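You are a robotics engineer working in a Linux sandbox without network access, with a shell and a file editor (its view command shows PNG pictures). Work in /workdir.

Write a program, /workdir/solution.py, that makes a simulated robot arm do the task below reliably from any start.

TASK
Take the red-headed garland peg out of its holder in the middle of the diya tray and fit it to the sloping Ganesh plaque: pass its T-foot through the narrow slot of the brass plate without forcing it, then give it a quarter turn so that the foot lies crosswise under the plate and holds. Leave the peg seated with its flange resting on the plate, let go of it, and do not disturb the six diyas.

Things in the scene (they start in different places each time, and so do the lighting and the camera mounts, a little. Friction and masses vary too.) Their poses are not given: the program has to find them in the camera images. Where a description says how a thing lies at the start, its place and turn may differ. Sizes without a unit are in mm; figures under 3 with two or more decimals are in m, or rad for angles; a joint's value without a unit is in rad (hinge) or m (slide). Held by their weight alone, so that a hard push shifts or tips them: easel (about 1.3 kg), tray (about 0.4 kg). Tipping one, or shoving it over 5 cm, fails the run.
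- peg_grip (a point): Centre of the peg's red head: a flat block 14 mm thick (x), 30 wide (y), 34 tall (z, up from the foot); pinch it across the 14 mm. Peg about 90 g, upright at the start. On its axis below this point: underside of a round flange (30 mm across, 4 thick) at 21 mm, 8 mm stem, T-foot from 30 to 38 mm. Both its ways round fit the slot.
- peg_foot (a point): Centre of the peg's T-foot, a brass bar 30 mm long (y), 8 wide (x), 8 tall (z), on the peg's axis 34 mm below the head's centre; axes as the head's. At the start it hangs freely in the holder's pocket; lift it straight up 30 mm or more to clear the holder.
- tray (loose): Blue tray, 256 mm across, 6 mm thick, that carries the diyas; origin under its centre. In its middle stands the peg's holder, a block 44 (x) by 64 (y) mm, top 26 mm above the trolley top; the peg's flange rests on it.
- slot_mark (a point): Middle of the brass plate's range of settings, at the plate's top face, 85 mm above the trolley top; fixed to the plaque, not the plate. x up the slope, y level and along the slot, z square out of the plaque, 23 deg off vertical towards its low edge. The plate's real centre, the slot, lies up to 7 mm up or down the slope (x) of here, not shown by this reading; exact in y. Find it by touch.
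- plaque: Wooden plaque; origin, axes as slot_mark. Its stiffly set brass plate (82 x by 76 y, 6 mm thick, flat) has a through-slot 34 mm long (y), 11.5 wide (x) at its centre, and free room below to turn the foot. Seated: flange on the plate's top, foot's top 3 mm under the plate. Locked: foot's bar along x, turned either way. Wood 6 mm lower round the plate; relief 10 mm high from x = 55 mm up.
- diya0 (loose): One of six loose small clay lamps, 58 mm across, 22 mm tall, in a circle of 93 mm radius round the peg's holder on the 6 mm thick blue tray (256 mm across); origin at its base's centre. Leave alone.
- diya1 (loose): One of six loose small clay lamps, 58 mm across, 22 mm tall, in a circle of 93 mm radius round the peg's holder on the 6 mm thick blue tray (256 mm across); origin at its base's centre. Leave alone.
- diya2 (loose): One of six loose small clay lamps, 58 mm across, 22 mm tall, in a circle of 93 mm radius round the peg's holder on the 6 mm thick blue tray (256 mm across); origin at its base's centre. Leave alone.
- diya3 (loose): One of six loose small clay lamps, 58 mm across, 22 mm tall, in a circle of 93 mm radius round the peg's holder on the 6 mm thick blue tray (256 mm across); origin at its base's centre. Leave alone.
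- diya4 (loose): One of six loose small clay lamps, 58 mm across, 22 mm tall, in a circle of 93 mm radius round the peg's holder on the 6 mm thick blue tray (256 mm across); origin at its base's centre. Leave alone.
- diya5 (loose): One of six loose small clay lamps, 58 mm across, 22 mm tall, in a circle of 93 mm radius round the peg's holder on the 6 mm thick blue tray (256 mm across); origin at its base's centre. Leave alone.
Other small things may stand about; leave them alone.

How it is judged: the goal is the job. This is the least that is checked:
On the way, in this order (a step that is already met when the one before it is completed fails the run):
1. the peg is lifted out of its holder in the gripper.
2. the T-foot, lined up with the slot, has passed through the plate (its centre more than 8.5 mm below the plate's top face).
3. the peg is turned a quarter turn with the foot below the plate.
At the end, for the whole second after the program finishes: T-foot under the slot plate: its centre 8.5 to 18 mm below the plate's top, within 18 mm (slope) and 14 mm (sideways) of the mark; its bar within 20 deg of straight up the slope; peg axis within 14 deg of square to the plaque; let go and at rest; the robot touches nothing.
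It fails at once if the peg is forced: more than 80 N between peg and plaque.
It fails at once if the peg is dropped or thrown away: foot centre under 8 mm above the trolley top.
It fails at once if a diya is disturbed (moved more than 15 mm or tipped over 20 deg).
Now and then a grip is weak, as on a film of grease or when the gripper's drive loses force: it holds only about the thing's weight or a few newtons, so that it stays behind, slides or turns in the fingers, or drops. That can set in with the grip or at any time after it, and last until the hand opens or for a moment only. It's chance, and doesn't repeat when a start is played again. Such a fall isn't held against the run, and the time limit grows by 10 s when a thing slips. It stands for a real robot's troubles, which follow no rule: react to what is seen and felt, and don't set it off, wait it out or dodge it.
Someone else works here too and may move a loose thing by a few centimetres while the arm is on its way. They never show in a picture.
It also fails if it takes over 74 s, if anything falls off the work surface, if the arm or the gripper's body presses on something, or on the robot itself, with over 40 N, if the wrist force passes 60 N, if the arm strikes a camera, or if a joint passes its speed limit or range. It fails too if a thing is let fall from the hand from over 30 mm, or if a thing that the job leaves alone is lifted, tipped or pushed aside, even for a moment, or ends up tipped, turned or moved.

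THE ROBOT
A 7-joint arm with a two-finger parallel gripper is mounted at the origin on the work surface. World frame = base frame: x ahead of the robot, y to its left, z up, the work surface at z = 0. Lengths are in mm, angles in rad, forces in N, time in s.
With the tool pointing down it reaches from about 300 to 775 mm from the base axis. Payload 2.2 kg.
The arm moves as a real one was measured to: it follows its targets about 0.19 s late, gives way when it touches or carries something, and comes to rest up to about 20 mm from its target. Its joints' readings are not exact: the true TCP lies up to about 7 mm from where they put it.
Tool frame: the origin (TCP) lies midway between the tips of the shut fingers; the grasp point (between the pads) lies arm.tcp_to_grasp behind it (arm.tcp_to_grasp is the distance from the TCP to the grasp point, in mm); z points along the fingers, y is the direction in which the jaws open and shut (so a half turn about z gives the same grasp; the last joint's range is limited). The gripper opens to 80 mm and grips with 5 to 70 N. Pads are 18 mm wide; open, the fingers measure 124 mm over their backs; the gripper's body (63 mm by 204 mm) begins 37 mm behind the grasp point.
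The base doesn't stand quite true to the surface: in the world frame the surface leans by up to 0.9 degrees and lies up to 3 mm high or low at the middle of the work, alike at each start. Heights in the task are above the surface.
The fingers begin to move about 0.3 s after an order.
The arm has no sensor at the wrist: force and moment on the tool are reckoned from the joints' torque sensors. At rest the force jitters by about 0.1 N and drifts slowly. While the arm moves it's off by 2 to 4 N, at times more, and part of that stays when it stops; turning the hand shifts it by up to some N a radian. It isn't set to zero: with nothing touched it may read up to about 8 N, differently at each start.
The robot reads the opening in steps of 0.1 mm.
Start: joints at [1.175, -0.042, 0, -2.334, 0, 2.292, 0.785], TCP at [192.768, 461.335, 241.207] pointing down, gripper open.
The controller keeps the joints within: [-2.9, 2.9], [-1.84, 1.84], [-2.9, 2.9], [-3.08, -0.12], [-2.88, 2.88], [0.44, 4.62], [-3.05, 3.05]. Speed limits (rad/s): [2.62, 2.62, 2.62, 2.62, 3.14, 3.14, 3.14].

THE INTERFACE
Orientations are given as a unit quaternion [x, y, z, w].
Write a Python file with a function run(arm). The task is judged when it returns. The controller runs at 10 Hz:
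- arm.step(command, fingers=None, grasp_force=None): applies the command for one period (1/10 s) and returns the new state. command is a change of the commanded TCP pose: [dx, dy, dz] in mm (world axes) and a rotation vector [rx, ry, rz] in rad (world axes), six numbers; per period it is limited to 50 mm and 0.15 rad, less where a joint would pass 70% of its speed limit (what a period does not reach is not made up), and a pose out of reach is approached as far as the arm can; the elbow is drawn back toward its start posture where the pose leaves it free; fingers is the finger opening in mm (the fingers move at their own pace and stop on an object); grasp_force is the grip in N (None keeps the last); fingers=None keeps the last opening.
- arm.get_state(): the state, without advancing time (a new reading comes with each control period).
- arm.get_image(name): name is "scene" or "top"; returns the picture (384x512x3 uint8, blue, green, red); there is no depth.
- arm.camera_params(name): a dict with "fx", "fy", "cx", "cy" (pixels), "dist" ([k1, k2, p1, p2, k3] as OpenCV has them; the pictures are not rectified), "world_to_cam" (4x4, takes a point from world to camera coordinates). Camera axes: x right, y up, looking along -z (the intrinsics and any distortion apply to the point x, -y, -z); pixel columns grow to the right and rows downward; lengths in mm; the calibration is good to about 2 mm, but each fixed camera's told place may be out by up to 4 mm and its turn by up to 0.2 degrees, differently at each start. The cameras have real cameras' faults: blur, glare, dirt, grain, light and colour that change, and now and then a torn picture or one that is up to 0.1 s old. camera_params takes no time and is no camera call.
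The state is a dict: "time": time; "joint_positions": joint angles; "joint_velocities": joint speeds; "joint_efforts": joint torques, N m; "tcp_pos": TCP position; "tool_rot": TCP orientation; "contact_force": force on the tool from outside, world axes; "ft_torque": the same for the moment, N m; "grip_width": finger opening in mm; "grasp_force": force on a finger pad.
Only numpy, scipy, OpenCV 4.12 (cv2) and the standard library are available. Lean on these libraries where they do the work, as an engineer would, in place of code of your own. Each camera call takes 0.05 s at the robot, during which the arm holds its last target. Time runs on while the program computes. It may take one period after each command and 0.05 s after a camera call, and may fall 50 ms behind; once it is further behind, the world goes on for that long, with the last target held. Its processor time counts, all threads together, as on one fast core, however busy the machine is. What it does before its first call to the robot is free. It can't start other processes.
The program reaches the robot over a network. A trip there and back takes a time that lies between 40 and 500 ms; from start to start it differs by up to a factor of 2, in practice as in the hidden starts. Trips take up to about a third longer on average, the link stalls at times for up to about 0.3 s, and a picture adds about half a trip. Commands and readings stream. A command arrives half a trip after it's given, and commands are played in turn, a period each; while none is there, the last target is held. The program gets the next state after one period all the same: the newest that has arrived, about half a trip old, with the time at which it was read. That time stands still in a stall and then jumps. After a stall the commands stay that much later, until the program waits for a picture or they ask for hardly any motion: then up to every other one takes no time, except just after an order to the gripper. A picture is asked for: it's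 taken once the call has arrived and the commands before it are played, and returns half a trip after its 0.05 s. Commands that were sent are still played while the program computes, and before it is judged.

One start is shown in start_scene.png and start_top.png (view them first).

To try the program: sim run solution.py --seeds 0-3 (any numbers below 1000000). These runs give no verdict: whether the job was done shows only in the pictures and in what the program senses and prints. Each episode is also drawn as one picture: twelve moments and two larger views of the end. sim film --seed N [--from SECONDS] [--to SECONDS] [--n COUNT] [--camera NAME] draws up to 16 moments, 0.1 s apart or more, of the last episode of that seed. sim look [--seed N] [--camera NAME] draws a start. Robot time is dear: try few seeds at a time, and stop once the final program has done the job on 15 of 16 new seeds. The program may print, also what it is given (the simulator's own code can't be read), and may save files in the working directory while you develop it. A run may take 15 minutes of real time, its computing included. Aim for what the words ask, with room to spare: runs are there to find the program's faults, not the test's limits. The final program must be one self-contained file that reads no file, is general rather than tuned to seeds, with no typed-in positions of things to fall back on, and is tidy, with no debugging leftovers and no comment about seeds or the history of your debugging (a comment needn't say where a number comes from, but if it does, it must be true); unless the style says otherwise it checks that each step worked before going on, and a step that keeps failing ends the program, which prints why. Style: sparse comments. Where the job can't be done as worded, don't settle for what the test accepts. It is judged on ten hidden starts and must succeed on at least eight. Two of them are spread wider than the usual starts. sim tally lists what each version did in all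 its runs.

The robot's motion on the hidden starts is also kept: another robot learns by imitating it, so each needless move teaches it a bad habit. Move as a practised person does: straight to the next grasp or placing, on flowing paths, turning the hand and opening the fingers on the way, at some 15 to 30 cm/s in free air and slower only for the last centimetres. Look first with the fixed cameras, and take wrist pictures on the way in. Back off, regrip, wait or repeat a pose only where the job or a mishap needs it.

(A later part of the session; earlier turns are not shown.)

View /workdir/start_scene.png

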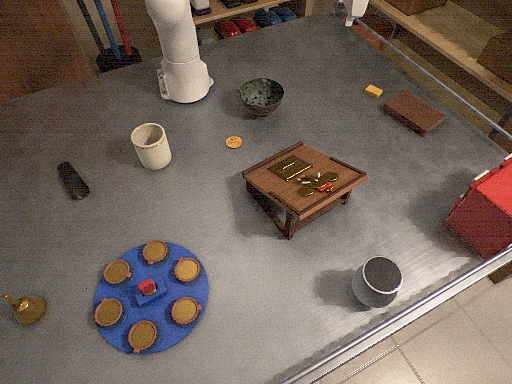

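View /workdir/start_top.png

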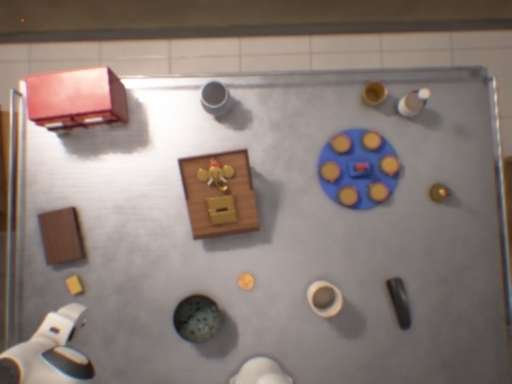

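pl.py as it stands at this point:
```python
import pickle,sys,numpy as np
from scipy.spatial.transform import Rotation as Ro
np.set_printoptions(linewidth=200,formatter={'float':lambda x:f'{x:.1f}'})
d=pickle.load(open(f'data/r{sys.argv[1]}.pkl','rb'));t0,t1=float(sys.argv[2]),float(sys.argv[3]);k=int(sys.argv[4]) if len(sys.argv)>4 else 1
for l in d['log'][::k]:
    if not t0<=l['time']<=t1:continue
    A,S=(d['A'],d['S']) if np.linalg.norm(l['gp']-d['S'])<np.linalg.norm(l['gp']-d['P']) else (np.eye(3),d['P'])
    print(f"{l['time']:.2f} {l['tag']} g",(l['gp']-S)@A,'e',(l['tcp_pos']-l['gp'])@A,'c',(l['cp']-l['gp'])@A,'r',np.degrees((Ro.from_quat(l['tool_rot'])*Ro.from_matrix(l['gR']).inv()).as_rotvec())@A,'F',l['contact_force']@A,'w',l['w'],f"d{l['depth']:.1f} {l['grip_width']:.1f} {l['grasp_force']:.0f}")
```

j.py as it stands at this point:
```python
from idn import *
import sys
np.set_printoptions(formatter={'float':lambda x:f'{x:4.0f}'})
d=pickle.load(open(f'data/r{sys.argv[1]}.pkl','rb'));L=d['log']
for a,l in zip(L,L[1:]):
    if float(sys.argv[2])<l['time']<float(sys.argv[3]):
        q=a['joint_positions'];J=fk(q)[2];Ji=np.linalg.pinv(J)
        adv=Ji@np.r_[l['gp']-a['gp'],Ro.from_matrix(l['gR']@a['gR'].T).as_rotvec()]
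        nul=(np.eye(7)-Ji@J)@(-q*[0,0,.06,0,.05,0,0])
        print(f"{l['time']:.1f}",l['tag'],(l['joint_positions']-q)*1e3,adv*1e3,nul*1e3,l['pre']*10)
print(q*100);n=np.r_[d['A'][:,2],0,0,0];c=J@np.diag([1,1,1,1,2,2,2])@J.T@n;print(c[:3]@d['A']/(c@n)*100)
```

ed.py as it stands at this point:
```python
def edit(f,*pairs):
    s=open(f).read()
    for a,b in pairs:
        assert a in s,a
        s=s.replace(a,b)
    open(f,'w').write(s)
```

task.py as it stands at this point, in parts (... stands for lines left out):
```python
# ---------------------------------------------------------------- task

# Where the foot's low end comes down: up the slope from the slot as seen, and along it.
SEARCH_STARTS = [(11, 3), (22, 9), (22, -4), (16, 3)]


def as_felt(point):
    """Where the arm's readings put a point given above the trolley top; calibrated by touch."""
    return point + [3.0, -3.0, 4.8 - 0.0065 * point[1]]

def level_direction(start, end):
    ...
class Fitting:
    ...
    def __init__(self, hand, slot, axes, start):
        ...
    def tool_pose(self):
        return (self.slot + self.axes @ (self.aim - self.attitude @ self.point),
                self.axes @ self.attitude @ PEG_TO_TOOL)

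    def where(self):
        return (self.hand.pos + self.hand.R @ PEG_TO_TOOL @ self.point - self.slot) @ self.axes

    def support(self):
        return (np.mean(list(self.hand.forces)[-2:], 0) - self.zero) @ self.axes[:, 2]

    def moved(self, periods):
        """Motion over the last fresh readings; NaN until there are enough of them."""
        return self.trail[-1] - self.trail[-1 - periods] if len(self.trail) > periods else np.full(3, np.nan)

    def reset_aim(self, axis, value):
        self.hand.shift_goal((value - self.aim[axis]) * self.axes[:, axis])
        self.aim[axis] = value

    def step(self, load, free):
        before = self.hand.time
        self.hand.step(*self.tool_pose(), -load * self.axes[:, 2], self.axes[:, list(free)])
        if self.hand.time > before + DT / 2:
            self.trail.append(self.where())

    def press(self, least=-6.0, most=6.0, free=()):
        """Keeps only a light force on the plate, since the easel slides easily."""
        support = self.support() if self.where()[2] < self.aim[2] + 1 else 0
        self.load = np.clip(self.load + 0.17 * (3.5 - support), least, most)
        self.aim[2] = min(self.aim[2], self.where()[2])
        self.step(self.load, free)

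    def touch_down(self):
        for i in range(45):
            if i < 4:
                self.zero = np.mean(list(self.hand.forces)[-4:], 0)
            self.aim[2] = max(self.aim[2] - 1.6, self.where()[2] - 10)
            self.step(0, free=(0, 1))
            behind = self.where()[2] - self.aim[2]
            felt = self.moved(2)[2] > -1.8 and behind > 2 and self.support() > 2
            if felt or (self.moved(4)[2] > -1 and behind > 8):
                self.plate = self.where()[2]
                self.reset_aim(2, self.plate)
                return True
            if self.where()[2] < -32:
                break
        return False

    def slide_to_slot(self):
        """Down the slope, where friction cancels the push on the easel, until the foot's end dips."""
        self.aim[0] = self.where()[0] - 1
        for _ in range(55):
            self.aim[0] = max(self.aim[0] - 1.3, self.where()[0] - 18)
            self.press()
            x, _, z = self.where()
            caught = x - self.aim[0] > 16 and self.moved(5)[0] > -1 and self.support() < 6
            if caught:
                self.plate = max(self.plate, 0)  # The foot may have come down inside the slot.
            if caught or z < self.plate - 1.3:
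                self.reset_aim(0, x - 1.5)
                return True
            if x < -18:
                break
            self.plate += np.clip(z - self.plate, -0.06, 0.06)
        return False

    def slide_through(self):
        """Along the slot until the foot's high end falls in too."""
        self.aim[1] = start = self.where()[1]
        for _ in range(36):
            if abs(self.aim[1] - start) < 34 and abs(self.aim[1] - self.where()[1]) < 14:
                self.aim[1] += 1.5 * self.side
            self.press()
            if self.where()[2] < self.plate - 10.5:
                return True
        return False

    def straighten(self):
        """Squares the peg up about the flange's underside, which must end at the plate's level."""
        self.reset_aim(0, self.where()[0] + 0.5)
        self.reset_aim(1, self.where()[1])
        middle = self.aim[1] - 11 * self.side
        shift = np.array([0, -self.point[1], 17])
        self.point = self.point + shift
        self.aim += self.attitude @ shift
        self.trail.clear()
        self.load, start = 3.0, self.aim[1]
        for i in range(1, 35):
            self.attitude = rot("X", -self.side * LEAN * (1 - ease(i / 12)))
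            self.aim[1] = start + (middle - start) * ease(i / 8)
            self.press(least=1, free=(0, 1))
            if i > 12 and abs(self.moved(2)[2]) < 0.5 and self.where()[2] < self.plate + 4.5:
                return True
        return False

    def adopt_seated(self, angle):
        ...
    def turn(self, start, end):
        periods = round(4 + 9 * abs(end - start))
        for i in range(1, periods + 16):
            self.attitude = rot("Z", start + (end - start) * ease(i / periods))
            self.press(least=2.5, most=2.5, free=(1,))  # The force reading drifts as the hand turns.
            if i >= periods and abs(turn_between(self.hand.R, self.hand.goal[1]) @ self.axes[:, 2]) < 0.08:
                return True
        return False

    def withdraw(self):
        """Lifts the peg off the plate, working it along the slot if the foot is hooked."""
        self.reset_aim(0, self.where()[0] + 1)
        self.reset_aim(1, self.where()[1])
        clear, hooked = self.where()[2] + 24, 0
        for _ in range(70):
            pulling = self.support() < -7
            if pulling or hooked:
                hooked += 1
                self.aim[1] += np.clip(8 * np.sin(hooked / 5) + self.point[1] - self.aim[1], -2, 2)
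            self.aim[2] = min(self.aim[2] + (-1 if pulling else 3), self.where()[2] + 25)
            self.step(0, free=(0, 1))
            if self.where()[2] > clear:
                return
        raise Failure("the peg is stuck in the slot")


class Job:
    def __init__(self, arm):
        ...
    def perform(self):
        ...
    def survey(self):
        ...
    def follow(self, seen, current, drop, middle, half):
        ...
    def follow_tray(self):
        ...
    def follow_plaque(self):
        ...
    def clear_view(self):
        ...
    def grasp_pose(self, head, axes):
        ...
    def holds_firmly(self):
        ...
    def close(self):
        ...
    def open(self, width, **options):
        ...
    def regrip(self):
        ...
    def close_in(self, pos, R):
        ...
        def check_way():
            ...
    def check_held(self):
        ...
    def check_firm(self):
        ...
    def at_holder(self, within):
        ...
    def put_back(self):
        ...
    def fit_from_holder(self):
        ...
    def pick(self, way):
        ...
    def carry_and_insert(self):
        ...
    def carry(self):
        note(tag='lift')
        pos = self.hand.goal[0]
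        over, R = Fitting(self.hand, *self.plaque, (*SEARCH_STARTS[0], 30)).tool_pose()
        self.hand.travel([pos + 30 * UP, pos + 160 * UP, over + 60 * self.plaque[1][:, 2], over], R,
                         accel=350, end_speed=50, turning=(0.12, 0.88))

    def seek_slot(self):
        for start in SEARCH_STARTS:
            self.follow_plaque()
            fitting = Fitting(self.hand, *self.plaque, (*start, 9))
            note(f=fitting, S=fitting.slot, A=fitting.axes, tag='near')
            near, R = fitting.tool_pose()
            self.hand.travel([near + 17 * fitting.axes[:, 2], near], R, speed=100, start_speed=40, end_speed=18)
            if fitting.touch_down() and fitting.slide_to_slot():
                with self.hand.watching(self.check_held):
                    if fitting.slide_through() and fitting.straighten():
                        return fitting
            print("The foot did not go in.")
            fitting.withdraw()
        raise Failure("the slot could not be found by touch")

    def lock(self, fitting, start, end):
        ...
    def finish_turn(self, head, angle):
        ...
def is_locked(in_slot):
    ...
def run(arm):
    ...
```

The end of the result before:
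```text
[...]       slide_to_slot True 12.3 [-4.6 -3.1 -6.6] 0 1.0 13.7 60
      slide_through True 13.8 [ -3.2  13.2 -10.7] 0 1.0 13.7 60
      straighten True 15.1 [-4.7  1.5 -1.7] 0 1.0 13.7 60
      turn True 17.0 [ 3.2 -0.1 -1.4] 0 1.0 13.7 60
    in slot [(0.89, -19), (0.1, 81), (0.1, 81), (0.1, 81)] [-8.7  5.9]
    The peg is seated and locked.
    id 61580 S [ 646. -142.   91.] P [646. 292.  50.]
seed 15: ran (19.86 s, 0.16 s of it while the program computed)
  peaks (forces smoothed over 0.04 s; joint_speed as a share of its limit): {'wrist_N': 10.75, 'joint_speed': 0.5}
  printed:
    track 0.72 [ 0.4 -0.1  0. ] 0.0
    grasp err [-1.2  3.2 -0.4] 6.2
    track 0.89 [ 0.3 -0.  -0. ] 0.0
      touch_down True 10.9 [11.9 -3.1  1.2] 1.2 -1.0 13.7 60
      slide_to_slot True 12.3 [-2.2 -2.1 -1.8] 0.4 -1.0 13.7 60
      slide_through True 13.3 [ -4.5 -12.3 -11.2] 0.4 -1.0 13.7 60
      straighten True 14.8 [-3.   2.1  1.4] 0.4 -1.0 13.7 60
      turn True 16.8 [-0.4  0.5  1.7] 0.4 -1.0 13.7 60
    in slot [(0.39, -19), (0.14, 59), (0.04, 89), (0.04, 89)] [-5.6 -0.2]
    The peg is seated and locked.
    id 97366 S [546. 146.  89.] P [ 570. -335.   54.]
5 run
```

```bash
cd /workdir; python3 pl.py 77766 9.3 11.6; python3 j.py 77766 9.4 11; python3 pl.py 77766 26.4 34.5 2; python3 pl.py 61580 9.5 14 2
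```

```text
9.39 h_down g [11.0 -3.4 30.6] e [-1.0 0.9 2.4] c [9.1 -2.5 -3.0] r [-0.2 0.3 -0.4] F [-2.3 -0.5 0.4] w [9.9 3.7 0.8] d2.5 13.7 59
9.49 h_down g [11.0 -3.4 29.0] e [-0.3 0.6 3.7] c [9.2 -2.6 -3.0] r [-0.2 0.2 -0.4] F [-2.4 -0.1 3.5] w [10.6 3.4 0.5] d2.5 13.7 59
9.59 h_down g [11.0 -3.4 27.4] e [0.4 0.3 5.2] c [9.2 -2.7 -3.0] r [-0.2 0.2 -0.4] F [-3.0 0.9 4.8] w [11.3 3.1 0.4] d2.5 13.7 59
9.69 o_slot g [9.0 -3.4 32.6] e [2.9 0.0 -0.0] c [0.1 -1.5 -8.0] r [-0.2 0.1 -0.4] F [-2.8 0.2 5.9] w [11.8 2.9 0.4] d2.4 13.7 59
9.79 o_slot g [7.7 -3.4 32.6] e [4.4 -0.1 -0.1] c [-2.5 -2.0 -7.9] r [-0.2 0.1 -0.4] F [-3.0 0.1 7.0] w [12.1 2.8 0.3] d2.2 13.7 59
9.89 o_slot g [6.4 -3.4 32.5] e [5.6 -0.0 -0.1] c [-4.6 -2.3 -7.6] r [-0.2 0.1 -0.4] F [-1.6 -0.0 8.1] w [11.9 2.8 0.2] d1.8 13.7 59
9.99 o_slot g [5.1 -3.4 32.4] e [6.7 -0.0 -0.1] c [-2.4 -1.5 -5.7] r [-0.2 0.2 -0.4] F [-0.1 -0.1 8.7] w [11.7 2.8 0.1] d1.1 13.7 59
10.09 o_slot g [3.8 -3.4 32.3] e [7.9 -0.0 -0.0] c [-0.2 -1.9 -3.4] r [-0.2 0.1 -0.4] F [0.1 -0.0 9.4] w [11.6 2.8 0.0] d0.3 13.7 59
10.19 o_slot g [2.5 -3.4 32.2] e [9.2 -0.1 0.0] c [2.3 -2.4 -0.8] r [-0.2 0.0 -0.3] F [-0.9 0.2 9.1] w [11.7 2.8 0.1] d-0.5 13.7 59
10.29 o_slot g [1.2 -3.4 32.2] e [10.4 -0.2 0.0] c [4.9 -2.9 1.9] r [-0.2 -0.1 -0.3] F [-1.2 1.1 9.1] w [11.7 2.7 0.1] d-1.5 13.7 59
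10.39 o_slot g [-0.1 -3.4 32.2] e [11.7 -0.2 0.1] c [7.5 -3.4 4.6] r [-0.1 -0.3 -0.3] F [-1.6 1.0 7.5] w [11.8 2.7 0.1] d-2.3 13.7 59
10.49 o_slot g [-1.4 -3.4 32.2] e [13.0 -0.3 0.3] c [9.8 -3.8 7.0] r [-0.1 -0.5 -0.2] F [-1.6 1.8 5.9] w [11.9 2.7 0.3] d-3.1 13.7 59
10.59 o_slot g [-2.7 -3.4 32.2] e [14.1 -0.7 0.4] c [10.9 -4.1 8.1] r [-0.1 -0.6 -0.2] F [-1.1 1.5 3.7] w [11.8 2.2 0.4] d-3.6 13.7 59
10.69 o_slot g [-4.0 -3.4 32.2] e [15.1 -1.7 0.5] c [11.2 -4.2 8.4] r [-0.1 -0.8 -0.2] F [0.1 1.0 2.3] w [11.6 1.2 0.6] d-3.7 13.7 59
10.79 o_slot g [-5.3 -3.4 32.2] e [15.7 -2.9 0.5] c [10.9 -4.2 8.2] r [-0.2 -0.8 -0.3] F [0.1 0.3 1.9] w [10.9 0.0 0.6] d-3.6 13.7 59
10.89 hrough g [9.4 -4.9 32.2] e [0.2 -2.3 0.5] c [10.2 -6.2 7.6] r [-0.2 -0.9 -0.3] F [0.6 1.0 2.2] w [10.2 -0.9 0.5] d-3.3 13.7 59
10.99 hrough g [9.4 -3.4 32.2] e [-0.3 -4.3 0.5] c [9.6 -3.9 7.0] r [-0.2 -1.0 -0.4] F [0.4 1.4 1.6] w [9.7 -1.4 0.5] d-3.0 13.7 59
11.09 hrough g [9.4 -1.9 32.2] e [0.8 -6.1 1.1] c [9.1 -3.8 6.5] r [-0.2 -1.2 -0.6] F [0.0 0.4 -1.1] w [10.9 -1.7 1.1] d-2.7 13.7 59
11.19 hrough g [9.4 -0.4 32.2] e [2.4 -7.7 1.7] c [8.0 -3.6 5.5] r [-0.2 -1.3 -0.6] F [0.1 -0.1 -1.0] w [12.6 -1.8 1.8] d-2.1 13.7 59
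11.29 hrough g [9.4 1.1 32.2] e [2.8 -8.9 1.8] c [6.8 -3.2 4.4] r [-0.1 -1.4 -0.7] F [-0.3 -0.9 -1.2] w [13.0 -1.5 1.9] d-1.5 13.7 59
11.37 hrough g [9.4 2.6 32.2] e [2.9 -9.8 1.8] c [5.7 -2.8 3.3] r [-0.1 -1.4 -0.7] F [0.2 -1.8 -1.6] w [13.2 -0.9 1.8] d-0.9 13.7 59
11.37 hrough g [9.4 4.1 32.2] e [2.9 -11.3 1.8] c [4.5 -2.5 2.2] r [-0.1 -1.4 -0.7] F [0.2 -1.8 -1.6] w [13.2 -0.9 1.8] d-0.3 13.7 59
11.37 hrough g [9.4 5.6 32.2] e [2.9 -12.8 1.8] c [3.4 -2.1 1.1] r [-0.1 -1.4 -0.7] F [0.2 -1.8 -1.6] w [13.2 -0.9 1.8] d0.3 13.7 59
9.5 h_down [  -0    2    0    3    2    0   -1] [  -1    4    1    3    1    1    0] [   1    0   -1   -0    2    0   -2] [ -10   10   10   10   10   10  -10]
9.6 h_down [  -0    1    0    2    2    0   -1] [  -1    4    1    3    1    1    0] [   1    0   -1   -0    2    0   -2] [ -10   10   10   10   10   10  -10]
9.7 o_slot [  -0    1    0    2    2   -0   -1] [   4  -17   -4  -17   -4    0    0] [   1    0   -1   -0    2    0   -2] [  -3    7    1    1    8   10   -8]
9.8 o_slot [  -0    1   -0    1    1    0   -1] [   1   -1   -2   -5   -1    3    1] [   1    0   -1   -0    2    0   -1] [   3    5   -5   -5    8   10   -8]
9.9 o_slot [   0    0    0   -0   -0   -0   -1] [   1   -1   -2   -4   -1    3    1] [   1    0   -1   -0    2    0   -1] [   7    3  -10  -10    5   10   -6]
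10.0 o_slot [  -0    0    0   -0    0   -0    0] [   1   -1   -2   -4   -1    3    1] [   1    0   -1   -0    2    0   -1] [  10    1  -10  -10    2   10   -4]
10.1 o_slot [  -0    0   -0   -1    0    1    0] [   1   -1   -2   -4   -1    3    1] [   1    0   -1   -0    2    0   -1] [  10   -1  -10  -10   -2   10   -3]
10.2 o_slot [  -0   -0   -0   -1    0    4   -0] [   1   -1   -2   -4   -1    3    1] [   1    0   -1   -0    2    0   -1] [  10   -3  -10  -10   -5   10   -1]
10.3 o_slot [  -0    0   -1   -2    0    4    0] [   1   -1   -2   -5   -1    3    1] [   1    0   -1   -0    2    0   -2] [  10   -5  -10  -10   -8   10    1]
10.4 o_slot [   0   -0   -0   -2    0    5   -0] [   1   -1   -2   -5   -1    3    1] [   1    0   -1   -0    2    0   -2] [  10   -7  -10  -10  -10   10    2]
10.5 o_slot [  -0   -0   -0   -2    0    5    0] [   1   -1   -2   -5   -1    3    1] [   1    0   -1   -0    2    0   -2] [  10  -10  -10  -10  -10   10    4]
10.6 o_slot [   0   -0   -1   -2   -0    5   -0] [   1   -1   -2   -5   -1    3    1] [   1    0   -1   -0    2    0   -2] [  10  -10  -10  -10  -10   10    5]
10.7 o_slot [   0    0   -2   -2   -0    4    0] [   1   -1   -2   -5   -1    3    1] [   1    0   -1   -0    2    0   -2] [  10  -10  -10  -10  -10   10    6]
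10.8 o_slot [  -0    0   -2   -3    0    4    0] [   1   -1   -2   -5   -1    3    1] [   1    0   -1   -0    2    0   -2] [  10  -10  -10  -10  -10   10    7]
10.9 hrough [  -0   -0   -2   -3   -0    4   -0] [ -18   15   21   52   12  -35  -15] [   1    0   -1   -0    2    0   -2] [  -1   -9   -5   -9   -5   10    1]
11.0 hrough [  -0   -0   -1   -2    1    3    0] [   4   -0   -2   -1   -1   -0    3] [   1    0   -1   -0    3    0   -2] [  10  -10  -10  -10   -6   10    6]
[ -10   59  -32 -198  -27  299  -63]
[ 103  -35  100]
26.59 o_slot g [19.6 -10.4 32.7] e [4.0 -0.2 -0.1] c [-1.6 -1.4 -7.8] r [-0.3 0.0 -0.1] F [-3.1 0.4 6.0] w [23.6 -4.4 0.4] d2.8 13.7 59
26.79 o_slot g [17.0 -10.4 32.6] e [6.4 -0.3 -0.1] c [-5.5 -1.9 -7.6] r [-0.3 0.1 -0.1] F [-0.2 0.1 6.7] w [23.3 -4.5 0.3] d2.6 13.7 59
26.99 o_slot g [14.4 -10.4 32.4] e [8.6 -0.3 -0.0] c [-2.6 -0.8 -4.8] r [-0.3 0.0 -0.1] F [0.8 0.1 9.0] w [22.9 -4.5 0.1] d2.1 13.7 59
27.19 o_slot g [11.8 -10.4 32.3] e [11.0 -0.3 0.1] c [1.6 -1.4 -0.2] r [-0.2 -0.2 0.0] F [0.9 0.3 8.5] w [22.9 -4.5 0.2] d0.9 13.7 59
27.39 o_slot g [9.2 -10.4 32.3] e [13.2 -0.5 0.3] c [4.8 -2.1 3.3] r [-0.2 -0.5 0.1] F [1.0 -0.0 5.3] w [22.7 -4.6 0.4] d-0.1 13.7 59
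27.59 o_slot g [6.6 -10.4 32.3] e [14.3 -1.2 0.4] c [4.8 -2.1 3.3] r [-0.2 -0.7 0.0] F [1.1 -0.2 4.1] w [21.2 -5.3 0.5] d-0.2 13.7 59
27.79 o_slot g [4.0 -10.4 32.3] e [14.5 -2.2 0.3] c [4.0 -1.8 2.5] r [-0.2 -0.7 -0.0] F [2.6 -1.5 4.2] w [18.9 -6.3 0.4] d0.3 13.7 59
27.99 o_slot g [1.4 -10.4 32.3] e [14.4 -3.0 0.3] c [3.3 -1.6 1.9] r [-0.1 -0.8 -0.1] F [3.1 -1.2 4.7] w [16.2 -7.1 0.4] d0.6 13.7 59
28.19 o_slot g [-1.2 -10.4 32.3] e [14.3 -3.5 0.2] c [3.1 -1.5 1.7] r [-0.1 -0.8 -0.2] F [2.5 -1.3 6.3] w [13.5 -7.5 0.4] d0.7 13.7 59
28.39 o_slot g [-3.8 -10.4 32.3] e [14.1 -3.7 0.2] c [3.6 -1.6 2.2] r [-0.1 -0.7 -0.2] F [2.8 -0.6 5.1] w [10.7 -7.7 0.3] d0.5 13.7 59
28.59 o_slot g [-6.4 -10.4 32.3] e [13.9 -3.8 -0.0] c [3.6 -1.7 2.3] r [-0.1 -0.7 -0.1] F [2.5 0.0 4.7] w [7.9 -7.8 0.1] d0.4 13.7 59
28.79 o_slot g [-9.0 -10.4 32.2] e [13.5 -3.9 -0.3] c [3.4 -1.6 2.1] r [-0.1 -0.6 -0.1] F [1.5 0.5 3.8] w [4.8 -8.0 -0.3] d0.5 13.7 59
28.99 hrough g [0.2 -12.1 30.7] e [0.1 -0.7 -0.2] c [2.5 -4.1 -0.3] r [0.0 -0.5 -0.1] F [1.6 -0.7 4.6] w [0.6 -6.4 -1.7] d0.8 13.7 59
29.19 hrough g [0.2 -9.1 30.4] e [-0.3 -3.5 0.1] c [1.1 -1.5 -1.4] r [0.1 -0.6 -0.2] F [1.6 1.0 2.6] w [0.2 -6.2 -1.7] d1.1 13.7 59
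29.39 hrough g [0.2 -6.1 30.4] e [-0.2 -6.1 0.0] c [-1.5 -1.0 -3.0] r [0.1 -0.6 -0.3] F [0.8 -0.8 2.1] w [0.4 -5.7 -1.7] d2.0 13.7 59
29.59 hrough g [0.2 -3.1 30.3] e [0.0 -6.6 -0.5] c [-3.3 -0.3 -4.6] r [0.2 -0.6 -0.2] F [-0.2 -1.7 2.1] w [0.6 -3.2 -2.4] d3.2 13.7 59
29.79 hrough g [0.2 -0.1 29.1] e [-0.2 -5.2 -0.8] c [-7.0 0.3 -8.5] r [0.4 -0.5 0.1] F [-0.5 -2.0 3.2] w [0.3 1.3 -3.8] d4.3 13.7 59
29.99 hrough g [0.2 2.9 27.7] e [-0.2 -4.3 -0.8] c [-10.4 0.6 -12.2] r [0.5 -0.4 0.3] F [1.2 -1.7 5.6] w [0.2 5.3 -5.2] d5.0 13.7 59
30.18 hrough g [0.2 5.9 26.4] e [-0.3 -4.2 -0.5] c [-12.1 0.4 -14.4] r [0.6 -0.3 0.5] F [0.8 -1.2 9.3] w [0.0 8.4 -6.3] d5.0 13.7 59
30.39 hrough g [0.2 8.9 25.4] e [-0.3 -4.5 -0.5] c [-10.3 -0.4 -12.6] r [0.6 -0.2 0.7] F [2.0 -2.3 8.4] w [-0.1 11.1 -7.2] d3.8 13.7 59
30.59 hrough g [0.2 11.9 24.7] e [-0.2 -5.2 -0.4] c [-8.6 -1.2 -10.7] r [0.6 -0.2 0.9] F [1.3 -1.9 7.8] w [-0.0 13.4 -7.8] d2.6 13.7 59
30.79 hrough g [0.2 14.9 24.1] e [-0.2 -6.1 -0.4] c [-6.8 -1.9 -9.0] r [0.5 -0.1 1.0] F [2.3 -2.1 1.6] w [0.0 15.5 -8.5] d1.7 13.7 59
30.98 hrough g [0.2 17.9 21.9] e [-2.4 -5.4 -2.0] c [-6.2 -1.4 -9.5] r [0.6 0.2 1.1] F [4.0 -2.4 0.8] w [-2.4 19.2 -12.3] d2.5 13.7 59
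31.19 ighten g [-1.9 12.4 18.1] e [-1.6 3.0 -0.7] c [-3.3 -0.2 -11.0] r [-0.6 0.4 1.2] F [4.1 -3.5 2.3] w [-3.5 12.2 5.7] d4.7 13.7 59
31.39 ighten g [-1.9 11.4 17.6] e [-1.5 3.9 -0.5] c [5.9 0.2 -2.8] r [-3.4 0.3 0.9] F [0.6 -1.5 10.6] w [-3.5 12.1 5.3] d5.8 13.7 59
31.59 ighten g [-1.9 10.1 17.2] e [-0.5 4.4 -0.6] c [9.8 -1.6 -0.2] r [-5.3 0.1 0.4] F [-2.2 -1.1 9.0] w [-2.4 11.7 4.7] d4.6 13.7 59
31.79 ighten g [-1.9 9.1 16.4] e [2.4 3.2 -0.4] c [11.0 -4.2 1.9] r [-5.6 -0.4 0.3] F [-2.9 0.6 6.1] w [0.5 10.3 4.0] d3.2 13.7 59
31.99 ighten g [-1.9 8.5 15.8] e [3.7 0.5 -0.2] c [9.2 -5.9 2.2] r [-4.8 -0.8 0.1] F [-0.9 0.1 2.1] w [1.9 7.7 3.4] d2.7 13.7 59
32.19 ighten g [-1.9 8.2 15.6] e [2.1 -4.3 1.0] c [4.0 -5.3 -0.3] r [-3.0 -0.4 -0.1] F [0.3 0.5 -0.2] w [0.2 3.3 4.4] d3.7 13.7 59
32.39 ighten g [-1.9 8.2 15.6] e [0.0 -6.5 0.7] c [-1.1 -0.4 -4.3] r [-1.2 -0.1 -0.1] F [1.2 -0.2 0.3] w [-1.9 1.4 4.1] d5.1 13.7 59
32.59 turn g [-1.9 8.2 15.6] e [-0.2 -3.7 -0.9] c [2.2 -2.6 -0.0] r [-0.7 -0.1 3.1] F [3.0 -1.7 0.7] w [-2.1 4.4 2.5] d2.5 13.7 59
32.79 turn g [-1.9 8.2 14.5] e [-0.0 -3.6 0.0] c [3.6 -2.2 0.6] r [-0.3 -0.2 9.8] F [2.3 -1.6 0.2] w [-1.9 4.6 2.3] d2.5 13.7 59
32.99 turn g [-1.9 8.2 14.5] e [0.2 -3.7 -0.2] c [3.0 -1.1 0.3] r [0.1 -0.4 16.2] F [1.7 -1.9 -0.4] w [-1.6 4.6 2.1] d2.5 13.7 59
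33.19 turn g [-1.9 8.2 14.1] e [0.6 -4.1 0.0] c [3.7 -0.2 0.6] r [0.0 -0.5 20.1] F [0.8 -1.8 6.9] w [-1.2 4.2 1.9] d2.5 13.7 59
33.39 turn g [-1.9 8.2 14.1] e [1.0 -3.8 0.1] c [4.0 1.0 0.8] r [-0.1 -0.6 21.9] F [-0.4 -2.8 5.5] w [-0.8 4.4 2.0] d2.5 13.7 59
33.59 turn g [-1.9 8.2 14.1] e [1.5 -2.7 0.2] c [4.8 2.3 1.0] r [-0.3 -0.8 21.6] F [-0.8 -3.9 5.4] w [-0.3 5.5 2.1] d2.5 13.7 59
33.79 turn g [-1.9 8.2 14.1] e [1.9 -1.2 0.3] c [6.7 3.0 1.8] r [-0.3 -0.7 19.2] F [-1.0 -4.8 5.9] w [0.1 7.0 2.1] d2.5 13.7 59
33.99 turn g [-1.9 8.2 14.1] e [2.3 0.5 0.4] c [6.8 3.5 1.7] r [-0.3 -0.6 14.7] F [-0.9 -3.9 2.7] w [0.5 8.7 2.3] d2.5 13.7 59
34.19 turn g [-1.9 8.2 14.1] e [2.4 2.2 0.5] c [6.7 3.0 1.7] r [-0.2 -0.6 8.1] F [-2.0 -5.2 3.0] w [0.7 10.4 2.4] d2.5 13.7 59
34.39 turn g [-1.9 8.2 14.1] e [2.6 2.7 0.5] c [6.6 2.9 1.6] r [-0.2 -0.6 3.0] F [-1.1 -5.4 2.2] w [0.8 10.9 2.4] d2.5 13.7 59
9.53 h_down g [11.0 -3.4 24.9] e [-0.0 0.3 2.6] c [8.2 -4.7 -2.6] r [-0.0 0.3 -0.5] F [0.2 1.5 5.5] w [10.8 3.3 -4.8] d2.5 13.7 60
9.72 o_slot g [9.1 -3.4 27.6] e [2.7 -0.4 -0.1] c [0.1 -1.6 -7.7] r [-0.1 0.2 -0.5] F [-0.1 1.3 5.1] w [11.8 2.5 -4.8] d2.5 13.7 60
9.93 o_slot g [6.5 -3.4 27.4] e [5.4 -0.5 -0.1] c [-5.4 -1.5 -8.6] r [-0.1 0.2 -0.4] F [0.3 2.0 6.7] w [11.9 2.5 -5.0] d2.3 13.7 60
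10.12 o_slot g [3.9 -3.4 27.2] e [7.0 -0.8 -0.1] c [-5.9 -3.2 -6.6] r [-0.1 0.3 -0.4] F [2.8 2.0 9.2] w [10.9 2.1 -5.2] d1.4 13.7 60
10.32 o_slot g [1.3 -3.4 26.9] e [7.4 -2.2 0.0] c [-2.8 -6.3 -2.3] r [-0.1 0.1 -0.5] F [3.1 2.0 8.0] w [8.7 0.7 -5.3] d-0.3 13.7 60
10.53 o_slot g [-1.3 -3.4 26.9] e [7.7 -4.3 0.1] c [0.3 -9.1 2.1] r [-0.2 -0.1 -0.6] F [2.9 1.6 5.6] w [6.5 -1.4 -5.2] d-1.7 13.7 60
10.72 o_slot g [-3.9 -3.4 26.9] e [7.6 -6.6 0.2] c [1.8 -10.7 4.5] r [-0.3 -0.1 -0.8] F [2.6 1.7 1.0] w [3.9 -3.8 -5.2] d-2.1 13.7 60
10.93 o_slot g [-6.5 -3.4 26.5] e [5.4 -7.7 -0.4] c [0.3 -9.5 2.9] r [-0.3 0.1 -1.0] F [5.2 1.8 -1.3] w [-1.0 -4.8 -6.2] d-1.0 13.7 60
11.12 o_slot g [-9.1 -3.4 26.0] e [7.7 -7.5 0.1] c [-2.3 -7.4 -0.0] r [-0.3 -0.2 -0.9] F [5.7 1.2 -1.9] w [-1.2 -4.7 -6.2] d1.0 13.7 60
11.32 o_slot g [-11.7 -3.4 26.0] e [9.8 -7.2 0.0] c [-4.4 -5.2 -2.4] r [-0.3 -0.4 -0.8] F [7.0 0.2 -1.9] w [-1.6 -4.4 -6.2] d3.0 13.7 60
11.53 o_slot g [-14.3 -3.4 25.8] e [11.2 -6.7 -0.2] c [-7.4 -2.9 -5.8] r [-0.3 -0.4 -0.6] F [8.1 0.3 1.2] w [-2.8 -3.9 -6.6] d5.0 13.7 60
11.72 o_slot g [-16.9 -3.4 25.6] e [13.1 -6.3 -0.0] c [-9.0 -1.7 -7.5] r [-0.4 -0.6 -0.4] F [9.9 -0.6 2.1] w [-3.4 -3.5 -6.7] d6.0 13.7 60
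11.93 o_slot g [-19.5 -3.4 25.5] e [15.1 -6.2 0.1] c [-9.0 -1.7 -7.5] r [-0.4 -0.9 -0.2] F [10.2 -0.7 2.7] w [-3.9 -3.4 -6.7] d6.0 13.7 60
12.12 o_slot g [-22.1 -3.4 25.5] e [17.2 -6.0 0.1] c [-9.0 -1.7 -7.5] r [-0.4 -1.1 -0.1] F [11.0 -0.4 3.5] w [-4.2 -3.2 -6.6] d6.0 13.7 60
12.32 o_slot g [-22.5 -3.4 25.5] e [17.1 -5.8 0.2] c [-8.7 -1.1 -7.6] r [-0.5 -1.3 -0.1] F [11.2 -0.0 4.1] w [-4.6 -3.1 -6.6] d6.0 13.7 60
12.52 hrough g [-6.1 -6.5 25.5] e [0.6 -2.6 0.2] c [-3.3 5.6 -9.4] r [-0.5 -1.4 0.0] F [11.3 -0.8 4.3] w [-4.8 -3.0 -6.5] d6.0 13.7 60
12.72 hrough g [-6.1 -3.5 25.3] e [1.6 -2.3 -0.8] c [-6.3 3.8 -8.6] r [-0.2 -1.2 0.2] F [3.0 0.7 8.9] w [-3.8 0.5 -7.7] d5.8 13.7 60
12.93 hrough g [-6.1 -0.5 24.4] e [1.6 -4.7 -0.0] c [-5.0 2.3 -6.9] r [-0.1 -1.2 0.2] F [2.2 1.2 9.7] w [-3.9 1.1 -7.8] d4.3 13.7 60
13.12 hrough g [-6.1 2.5 24.1] e [2.0 -5.9 -0.3] c [-1.2 -0.0 -2.6] r [-0.0 -1.2 -0.0] F [0.9 1.2 8.9] w [-3.5 3.0 -8.4] d2.4 13.7 60
13.32 hrough g [-6.1 5.5 23.6] e [2.7 -6.5 -0.2] c [1.3 -1.8 0.2] r [0.1 -1.2 -0.1] F [0.4 0.8 5.0] w [-2.8 5.4 -8.8] d0.9 13.7 60
13.53 hrough g [-6.1 8.5 23.2] e [3.1 -6.8 -0.3] c [1.9 -2.1 0.8] r [0.1 -1.2 -0.0] F [0.2 -0.5 0.7] w [-2.3 8.2 -9.3] d0.6 13.7 60
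13.72 hrough g [-6.1 11.5 22.6] e [3.1 -6.8 -0.4] c [-0.0 -0.9 -1.2] r [0.1 -1.1 0.1] F [1.6 -2.0 -0.8] w [-2.5 11.2 -10.0] d1.7 13.7 60
13.93 ighten g [-2.7 6.8 21.5] e [-1.3 2.0 -0.6] c [-2.4 1.2 -5.3] r [-0.1 -0.8 0.4] F [2.4 -1.1 -0.0] w [-3.8 5.4 9.1] d3.8 13.7 60
```

```bash
cd /workdir; python3 - <<'E'
from ed import edit
edit('task.py',
("[(11, 3), (22, 9), (22, -4), (16, 3)]","[(12, 4), (23, 10), (23, -3), (17, 4)]\nGLIDE = 0.8  # Travel down the slope per unit of descent, so that touching flows into sliding."),
('''    def support(self):
        return (np.mean(list(self.hand.forces)[-2:], 0) - self.zero) @ self.axes[:, 2]
''','''    def force(self):
        return (np.mean(list(self.hand.forces)[-2:], 0) - self.zero) @ self.axes

    def support(self):
        return self.force()[2]
'''),
("def step(self, load, free):","def step(self, free, load=(0, 0, 0)):"),("-load * self.axes[:, 2], self","self.axes @ load, self"),
("self.step(0, free","self.step(free"),
("most=6.0, free=()):","most=6.0, free=(), drag=(0, 0)):"),("least=-6.0","least=-3.0"),
("        self.load = np.clip(self.load + 0.17 * (3.5 - support), least, most)","        self.load = np.clip(self.load + (0.25 if support < 4 else 0.12) * (4 - support), least, most)"),
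("most=6.0","most=5.0"),
("self.step(self.load, free)","self.step(free, (*drag, -self.load))"),
("            self.aim[2] = max(self.aim[2] - 1.6, self.where()[2] - 10)\n","            self.aim[2] = max(self.aim[2] - 1.6, self.where()[2] - 10)\n            if self.where()[2] > -4:\n                self.aim[0] -= 1.6 * GLIDE\n"),
("        self.aim[0] = self.where()[0] - 1\n",""),
("self.where()[0] - 18)\n            self.press()","self.where()[0] - 25)\n            self.press(free=(1,), drag=(-1, 0))"),
("caught = x - self.aim[0] > 16 and self.moved(5)[0] > -1 and self.support() < 6","caught = self.moved(3)[0] > -1.5 and (self.force()[0] > max(6, self.support()) or x - self.aim[0] > 24)"),
("range(55)","range(60)"),
("            self.press()\n","            self.press(least=0, drag=(0, self.side))\n"),
("- 11 * self.side","- 12.5 * self.side"),
("            if i > 12 and abs(self.moved(2)[2]) < 0.5 and self.where()[2] < self.plate + 4.5:","            resting = abs(self.moved(2)[2]) < 0.5 and (self.support() > 2 or i > 20)\n            if i > 12 and resting and self.where()[2] < self.plate + 5.5:"),
("        periods = round(4 + 9 * abs(end - start))\n","        periods, along = round(4 + 9 * abs(end - start)), self.aim[1]\n"),
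("ease(i / periods))\n","ease(i / periods))\n            self.aim[1] = along * (1 - 0.6 * ease(i / periods))\n"),
("(*SEARCH_STARTS[0], 30)","(22, 4, 34)"),
("for start in SEARCH_STARTS:","for x, y in SEARCH_STARTS:"),("(*start, 9)","(x + 9 * GLIDE, y, 9)"),
("[near + 17 * fitting.axes[:, 2], near], R, speed=100, start_speed=40, end_speed=18)","[near + fitting.axes @ [6, 0, 18], near + fitting.axes @ [5 * GLIDE, 0, 5], near], R,\n                             speed=100, start_speed=40, end_speed=21)"),
)
E
cat vision.py motion.py task.py dbg.py > dev.py; sim run dev.py --seeds 7,14,16,17,18 | grep -v drawn;  python3 pl.py 77766 8.4 13
```

```text
seed 7: ran (19.75 s, 0.3 s of it while the program computed)
  peaks (forces smoothed over 0.04 s; joint_speed as a share of its limit): {'wrist_N': 12.43, 'joint_speed': 0.39}
  printed:
    track 0.82 [ 0.5 -0.2  0. ] 0.0
    grasp err [ 0.7  0.9 -0.4] 4.8
    track 0.87 [ 0.3 -0.1  0. ] 0.0
      touch_down True 9.5 [12.6  2.9  0.6] 0.6 1.0 13.7 59
      slide_to_slot True 11.1 [ 0.   1.1 -2.1] 0.1 1.0 13.7 59
      slide_through True 12.2 [ -3.8  19.5 -11.5] 0.1 1.0 13.7 59
      straighten True 14.3 [-3.1  2.1  2.4] 0.1 1.0 13.7 59
      turn True 16.4 [-0.9  6.5  2.8] 0.1 1.0 13.7 59
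    in slot [(0.82, 7), (0.02, 91), (0.02, 91), (0.06, 99)] [-12.6   5.7]
    The peg is seated and locked.
    id 77766 S [ 648. -262.   91.] P [612. 299.  50.]
seed 14: ran (17.69 s, 0.28 s of it while the program computed)
  peaks (forces smoothed over 0.04 s; joint_speed as a share of its limit): {'wrist_N': 14.05, 'joint_speed': 0.46}
  printed:
    track 0.76 [-0.3 -0.3  0. ] 0.0
    grasp err [ 1.  -0.2  0.4] 4.9
    track 0.53 [-0.2  1.2  0. ] -1.0
      touch_down True 9.4 [ 9.4  3.6 -4.8] -4.8 1.0 13.7 60
      slide_to_slot True 10.2 [ 1.1  1.2 -7.2] -5.2 1.0 13.7 60
      slide_through True 11.4 [ -1.5  21.1 -17.2] -5.2 1.0 13.7 60
      straighten True 12.8 [-2.5  4.4 -2.6] -5.2 1.0 13.7 60
      turn True 14.8 [ 4.7  3.4 -2.3] -5.2 1.0 13.7 60
    in slot [(0.75, -18), (0.16, 73), (0.05, 85), (0.05, 85)] [-6.8  8.6]
    The peg is seated and locked.
    id 61580 S [ 646. -142.   91.] P [646. 292.  50.]
seed 16: ran (18.27 s, 0.29 s of it while the program computed)
  peaks (forces smoothed over 0.04 s; joint_speed as a share of its limit): {'wrist_N': 13.21, 'joint_speed': 0.41}; upsets: ['easel was moved 20 mm at 7.2 s']
  printed:
    track 0.78 [-0.3 -0.2  0. ] 0.0
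    grasp err [ 0.3  0.1 -0.5] 5.1
    track 0.9 [19.6 -4.   0. ] 0.0
      touch_down True 9.9 [11.9  3.3 -2.3] -2.3 1.0 13.7 60
      slide_to_slot True 11.4 [-3.4  1.1 -4.7] -2.5 1.0 13.7 60
      slide_through True 12.0 [ -4.   16.8 -13. ] -2.5 1.0 13.7 60
      straighten True 13.5 [-5.3  5.6 -1.6] -2.5 1.0 13.7 60
      turn True 15.4 [-0.7  2.1 -1. ] -2.5 1.0 13.7 60
    in slot [(0.71, 10), (0.05, 95), (0.05, 95), (0.1, 106)] [-2.7  5.4]
    The peg is seated and locked.
    id 45814 S [ 600. -338.   92.] P [666. 177.  51.]
seed 17: ran (19.02 s, 0.3 s of it while the program computed)
  peaks (forces smoothed over 0.04 s; joint_speed as a share of its limit): {'wrist_N': 13.73, 'joint_speed': 0.32}
  printed:
    track 0.8 [0.1 0.4 0. ] 0.0
    grasp err [-1.4  3.3  0.1] 6.1
    track 0.84 [ 0.3 -0.3 -0. ] 0.0
      touch_down True 10.6 [14.4 -4.5  0.9] 0.9 -1.0 13.7 60
      slide_to_slot True 11.7 [ 1.5 -0.9 -1.8] 0.3 -1.0 13.7 60
      slide_through True 12.3 [ -0.8 -14.9 -10.6] 0.3 -1.0 13.7 60
      straighten True 14.0 [-2.1 -0.1  2.7] 0.3 -1.0 13.7 60
      turn True 16.0 [ 0.7 -0.3  3.1] 0.3 -1.0 13.7 60
    in slot [(0.34, 45), (0.34, 48), (0.08, 82), (0.46, 148)] [-7.1  0.9]
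    The peg is seated and locked.
    id 72015 S [657. 165.  89.] P [ 533. -279.   54.]
seed 18: stopped at 1.66 s: the program stopped with an error, or used up its computing time (1.66 s, 0.39 s of it while the program computed)
  peaks (forces smoothed over 0.04 s; joint_speed as a share of its limit): {'wrist_N': 0.03, 'joint_speed': 0.0}
  printed:
    Traceback (most recent call last):
      File "/workdir/dev.py", line 865, in run
        print('id',int(abs(arm.camera_params('top')['world_to_cam'][0][3])*1e4)%100000,'S',_D['S'].round(),'P',_D['P'].round())
                                                                                           ~~^^^^^
    KeyError: 'S'
    Stopped: no plaque in sight.
5 run
8.41 near g [24.3 -2.4 53.9] e [-6.7 2.8 9.1] c [6.2 -0.0 -1.4] r [-0.3 0.4 -0.4] F [-0.5 -1.8 0.7] w [17.4 6.7 30.8] d2.5 13.7 59
8.51 near g [23.3 -2.4 48.9] e [-4.2 3.3 12.9] c [6.5 -0.2 -1.5] r [-0.3 0.3 -0.4] F [-0.9 -2.4 0.9] w [19.0 7.1 29.5] d2.5 13.7 59
8.61 near g [21.9 -2.4 45.4] e [-1.7 3.4 13.2] c [6.7 -0.3 -2.0] r [-0.2 0.3 -0.4] F [0.1 -2.2 0.9] w [20.1 7.3 26.3] d2.5 13.7 59
8.71 near g [20.5 -2.4 42.9] e [-0.3 3.3 10.5] c [6.9 -0.5 -2.7] r [-0.2 0.3 -0.4] F [0.0 -1.1 0.6] w [20.0 7.1 21.2] d2.5 13.7 59
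8.81 near g [19.2 -2.4 41.2] e [-0.1 3.0 6.7] c [6.9 -0.8 -3.4] r [-0.2 0.4 -0.3] F [-0.6 0.1 -0.5] w [18.9 6.9 15.6] d2.5 13.7 59
8.91 h_down g [17.9 -2.4 39.6] e [-0.2 2.6 3.4] c [6.5 -1.7 -3.5] r [-0.2 0.4 -0.2] F [0.3 -0.5 -0.4] w [17.6 6.5 10.8] d2.5 13.7 59
9.01 h_down g [16.6 -2.4 38.0] e [-0.0 2.2 1.5] c [6.1 -2.5 -3.6] r [-0.2 0.4 -0.2] F [-0.2 0.5 1.1] w [16.4 6.1 7.2] d2.5 13.7 59
9.11 h_down g [15.4 -2.4 36.4] e [0.0 1.6 0.6] c [5.7 -3.4 -3.8] r [-0.2 0.4 -0.2] F [-0.6 0.8 0.1] w [15.2 5.5 4.8] d2.5 13.7 59
9.21 h_down g [14.1 -2.4 34.8] e [0.2 0.8 0.5] c [5.2 -4.1 -3.9] r [-0.2 0.4 -0.2] F [-0.1 0.2 0.6] w [14.1 4.7 3.1] d2.5 13.7 59
9.31 h_down g [12.8 -2.4 33.2] e [0.4 0.1 0.6] c [4.5 -4.7 -4.1] r [-0.2 0.4 -0.2] F [-0.5 -0.6 0.1] w [13.0 3.9 1.6] d2.5 13.7 59
9.41 h_down g [11.5 -2.4 31.6] e [1.1 -0.6 1.1] c [3.8 -5.0 -4.3] r [-0.2 0.4 -0.3] F [-1.4 0.1 4.4] w [12.4 3.3 0.5] d2.5 13.7 59
9.51 h_down g [10.2 -2.4 30.0] e [2.5 -1.0 2.8] c [2.6 -5.1 -4.7] r [-0.2 0.3 -0.3] F [-1.1 0.4 4.1] w [12.6 2.9 0.6] d2.5 13.7 59
9.61 o_slot g [8.9 -2.4 32.8] e [3.7 -1.0 -0.2] c [-8.2 -4.2 -11.5] r [-0.2 0.3 -0.3] F [-1.4 1.2 6.2] w [12.6 2.9 0.4] d2.5 13.7 59
9.70 o_slot g [7.6 -2.4 32.6] e [5.0 -0.9 -0.1] c [-10.8 -2.5 -12.2] r [-0.2 0.3 -0.4] F [-0.4 0.6 8.4] w [12.5 3.0 0.2] d2.3 13.7 59
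9.81 o_slot g [6.3 -2.4 32.5] e [5.5 -1.0 -0.3] c [-10.0 -0.9 -11.3] r [-0.2 0.3 -0.4] F [1.7 0.3 11.8] w [11.7 2.9 -0.0] d1.9 13.7 59
9.91 o_slot g [5.0 -2.4 32.2] e [6.5 -1.1 -0.1] c [-8.2 -1.0 -9.5] r [-0.2 0.2 -0.3] F [2.3 0.3 13.6] w [11.5 2.8 -0.1] d1.2 13.7 59
10.01 o_slot g [3.7 -2.4 32.1] e [7.8 -1.1 0.0] c [-5.5 -1.4 -6.7] r [-0.1 0.0 -0.3] F [2.6 0.9 13.8] w [11.5 2.8 -0.2] d0.2 13.7 59
10.11 o_slot g [2.4 -2.4 32.0] e [9.0 -1.1 0.1] c [-2.4 -2.0 -3.5] r [-0.1 -0.2 -0.3] F [2.2 1.1 12.5] w [11.5 2.9 -0.1] d-1.0 13.7 59
10.21 o_slot g [1.1 -2.4 32.0] e [10.2 -1.1 0.2] c [0.6 -2.5 -0.4] r [-0.1 -0.3 -0.2] F [1.6 1.0 10.1] w [11.6 2.8 0.0] d-2.1 13.7 59
10.31 o_slot g [-0.2 -2.4 32.0] e [11.1 -1.4 0.3] c [3.1 -2.9 2.3] r [-0.0 -0.5 -0.2] F [1.5 1.2 8.3] w [11.3 2.6 0.1] d-2.9 13.7 59
10.41 o_slot g [-1.5 -2.4 32.0] e [11.8 -1.8 0.4] c [4.2 -2.7 3.6] r [-0.0 -0.6 -0.2] F [0.8 1.2 6.4] w [10.7 2.2 0.2] d-3.0 13.7 59
10.51 o_slot g [-2.8 -2.4 32.0] e [12.3 -2.5 0.4] c [5.1 -2.5 4.7] r [-0.0 -0.6 -0.2] F [1.0 1.9 5.1] w [9.9 1.4 0.3] d-3.0 13.7 59
10.61 o_slot g [-4.1 -2.4 32.0] e [12.8 -3.1 0.4] c [5.1 -2.2 4.6] r [-0.1 -0.7 -0.3] F [1.5 1.3 4.1] w [9.1 0.8 0.3] d-3.0 13.7 59
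10.71 o_slot g [-5.4 -2.4 32.0] e [13.2 -3.6 0.4] c [5.1 -1.8 4.6] r [-0.1 -0.8 -0.2] F [1.8 0.5 3.6] w [8.3 0.4 0.3] d-3.0 13.7 59
10.81 o_slot g [-6.7 -2.4 32.0] e [13.4 -3.8 0.3] c [4.9 -1.4 4.5] r [-0.1 -0.8 -0.2] F [1.7 0.0 4.1] w [7.2 0.2 0.2] d-2.9 13.7 59
10.91 o_slot g [-8.0 -2.4 32.0] e [13.4 -3.9 0.2] c [4.8 -0.9 4.4] r [-0.1 -0.8 -0.2] F [2.2 0.2 3.7] w [5.9 0.0 0.0] d-2.9 13.7 59
11.01 o_slot g [-9.3 -2.4 32.0] e [12.9 -3.8 -0.3] c [4.7 -0.4 4.3] r [-0.2 -0.7 -0.2] F [2.7 0.6 -1.1] w [4.1 0.1 -0.4] d-2.8 13.7 59
11.11 o_slot g [-10.6 -2.4 31.8] e [10.4 -2.8 -1.7] c [3.4 0.5 3.0] r [-0.1 -0.3 -0.2] F [4.6 -2.5 -1.5] w [0.0 1.1 -2.1] d-2.1 13.7 59
11.21 hrough g [-1.5 -3.7 30.1] e [1.2 -0.7 -0.0] c [2.8 4.9 -2.2] r [-0.0 -0.6 -0.0] F [3.8 -2.2 -0.5] w [0.1 1.9 -2.1] d0.0 13.7 59
11.31 hrough g [-1.5 -2.2 30.1] e [1.1 -1.6 -0.0] c [0.3 7.5 -4.5] r [-0.0 -0.6 0.1] F [4.2 -2.7 -0.4] w [-0.0 2.5 -2.2] d1.3 13.7 59
11.37 hrough g [-1.5 -0.7 30.0] e [1.3 -2.5 -0.1] c [-2.6 8.1 -6.7] r [-0.0 -0.6 0.0] F [3.2 -3.4 -0.9] w [0.2 3.1 -2.2] d2.4 13.7 59
11.37 hrough g [-1.5 0.8 30.0] e [1.3 -4.0 -0.0] c [-5.6 8.8 -9.0] r [-0.0 -0.6 0.0] F [3.2 -3.4 -0.9] w [0.2 3.1 -2.2] d3.6 13.7 59
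11.37 hrough g [-1.5 2.3 30.0] e [1.3 -5.5 -0.0] c [-8.5 9.6 -11.2] r [-0.0 -0.6 0.0] F [3.2 -3.4 -0.9] w [0.2 3.1 -2.2] d4.8 13.7 59
11.70 hrough g [-1.5 3.8 30.0] e [1.2 1.9 -3.1] c [-8.6 9.7 -11.3] r [0.4 -0.5 0.4] F [4.8 -3.9 -0.0] w [0.0 12.2 -5.3] d5.0 13.7 59
11.81 hrough g [-1.5 5.3 26.9] e [1.2 1.1 -0.4] c [-9.7 9.2 -15.6] r [0.4 -0.5 0.4] F [5.2 -3.8 0.4] w [-0.1 13.0 -5.6] d5.0 13.7 59
11.91 hrough g [-1.5 6.8 26.6] e [0.9 0.3 -0.5] c [-10.0 9.2 -15.7] r [0.4 -0.4 0.4] F [5.1 -3.6 0.3] w [-0.4 13.6 -6.1] d5.0 13.7 59
12.01 hrough g [-1.5 8.3 26.1] e [0.2 0.4 -1.4] c [-10.1 9.2 -15.7] r [0.5 -0.3 0.5] F [6.9 -3.7 1.9] w [-1.2 15.3 -7.5] d5.0 13.7 59
12.11 hrough g [-1.5 9.8 24.7] e [-0.1 0.8 -1.0] c [-8.6 9.2 -15.0] r [0.5 -0.2 0.6] F [6.4 -3.6 0.3] w [-1.5 17.2 -8.4] d5.0 13.7 59
12.21 hrough g [-1.5 11.3 23.8] e [-2.2 1.5 -3.1] c [-8.0 9.1 -14.7] r [0.6 0.1 0.7] F [5.7 -2.6 0.1] w [-3.8 19.5 -11.5] d5.0 13.7 59
12.31 ighten g [-3.3 12.9 20.6] e [-2.2 1.6 -2.7] c [-2.0 4.3 -11.1] r [0.3 0.3 0.8] F [3.4 -2.8 6.8] w [-5.5 11.3 6.2] d4.0 13.7 59
12.41 ighten g [-3.3 12.4 17.9] e [-2.1 2.1 0.0] c [0.4 4.2 -10.4] r [-0.6 0.3 0.8] F [3.3 -3.2 7.9] w [-5.4 11.3 6.2] d4.1 13.7 59
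12.51 ighten g [-3.3 11.7 18.0] e [-2.1 2.9 -0.0] c [6.6 4.0 -3.8] r [-1.9 0.3 0.8] F [2.6 -3.9 7.2] w [-5.4 11.4 6.3] d3.7 13.7 59
12.61 ighten g [-3.3 10.9 18.1] e [-2.0 3.9 -0.0] c [10.4 3.7 0.0] r [-3.5 0.3 0.8] F [2.1 -2.8 6.9] w [-5.3 11.5 6.3] d3.3 13.7 59
12.71 ighten g [-3.3 10.0 18.2] e [-2.0 4.7 -0.1] c [11.3 3.1 0.6] r [-5.4 0.2 0.7] F [2.0 -1.7 7.1] w [-5.2 11.4 6.3] d3.0 13.7 59
12.81 ighten g [-3.3 9.1 18.2] e [-1.6 5.7 -0.3] c [12.1 2.4 1.2] r [-7.1 0.1 0.3] F [-0.9 -2.3 10.8] w [-4.9 11.6 6.1] d2.6 13.7 59
12.91 ighten g [-3.3 8.4 18.2] e [0.0 6.7 -0.7] c [13.3 1.4 2.1] r [-8.3 -0.1 0.0] F [-2.0 -0.9 8.3] w [-3.2 12.0 5.7] d2.0 13.7 59
```

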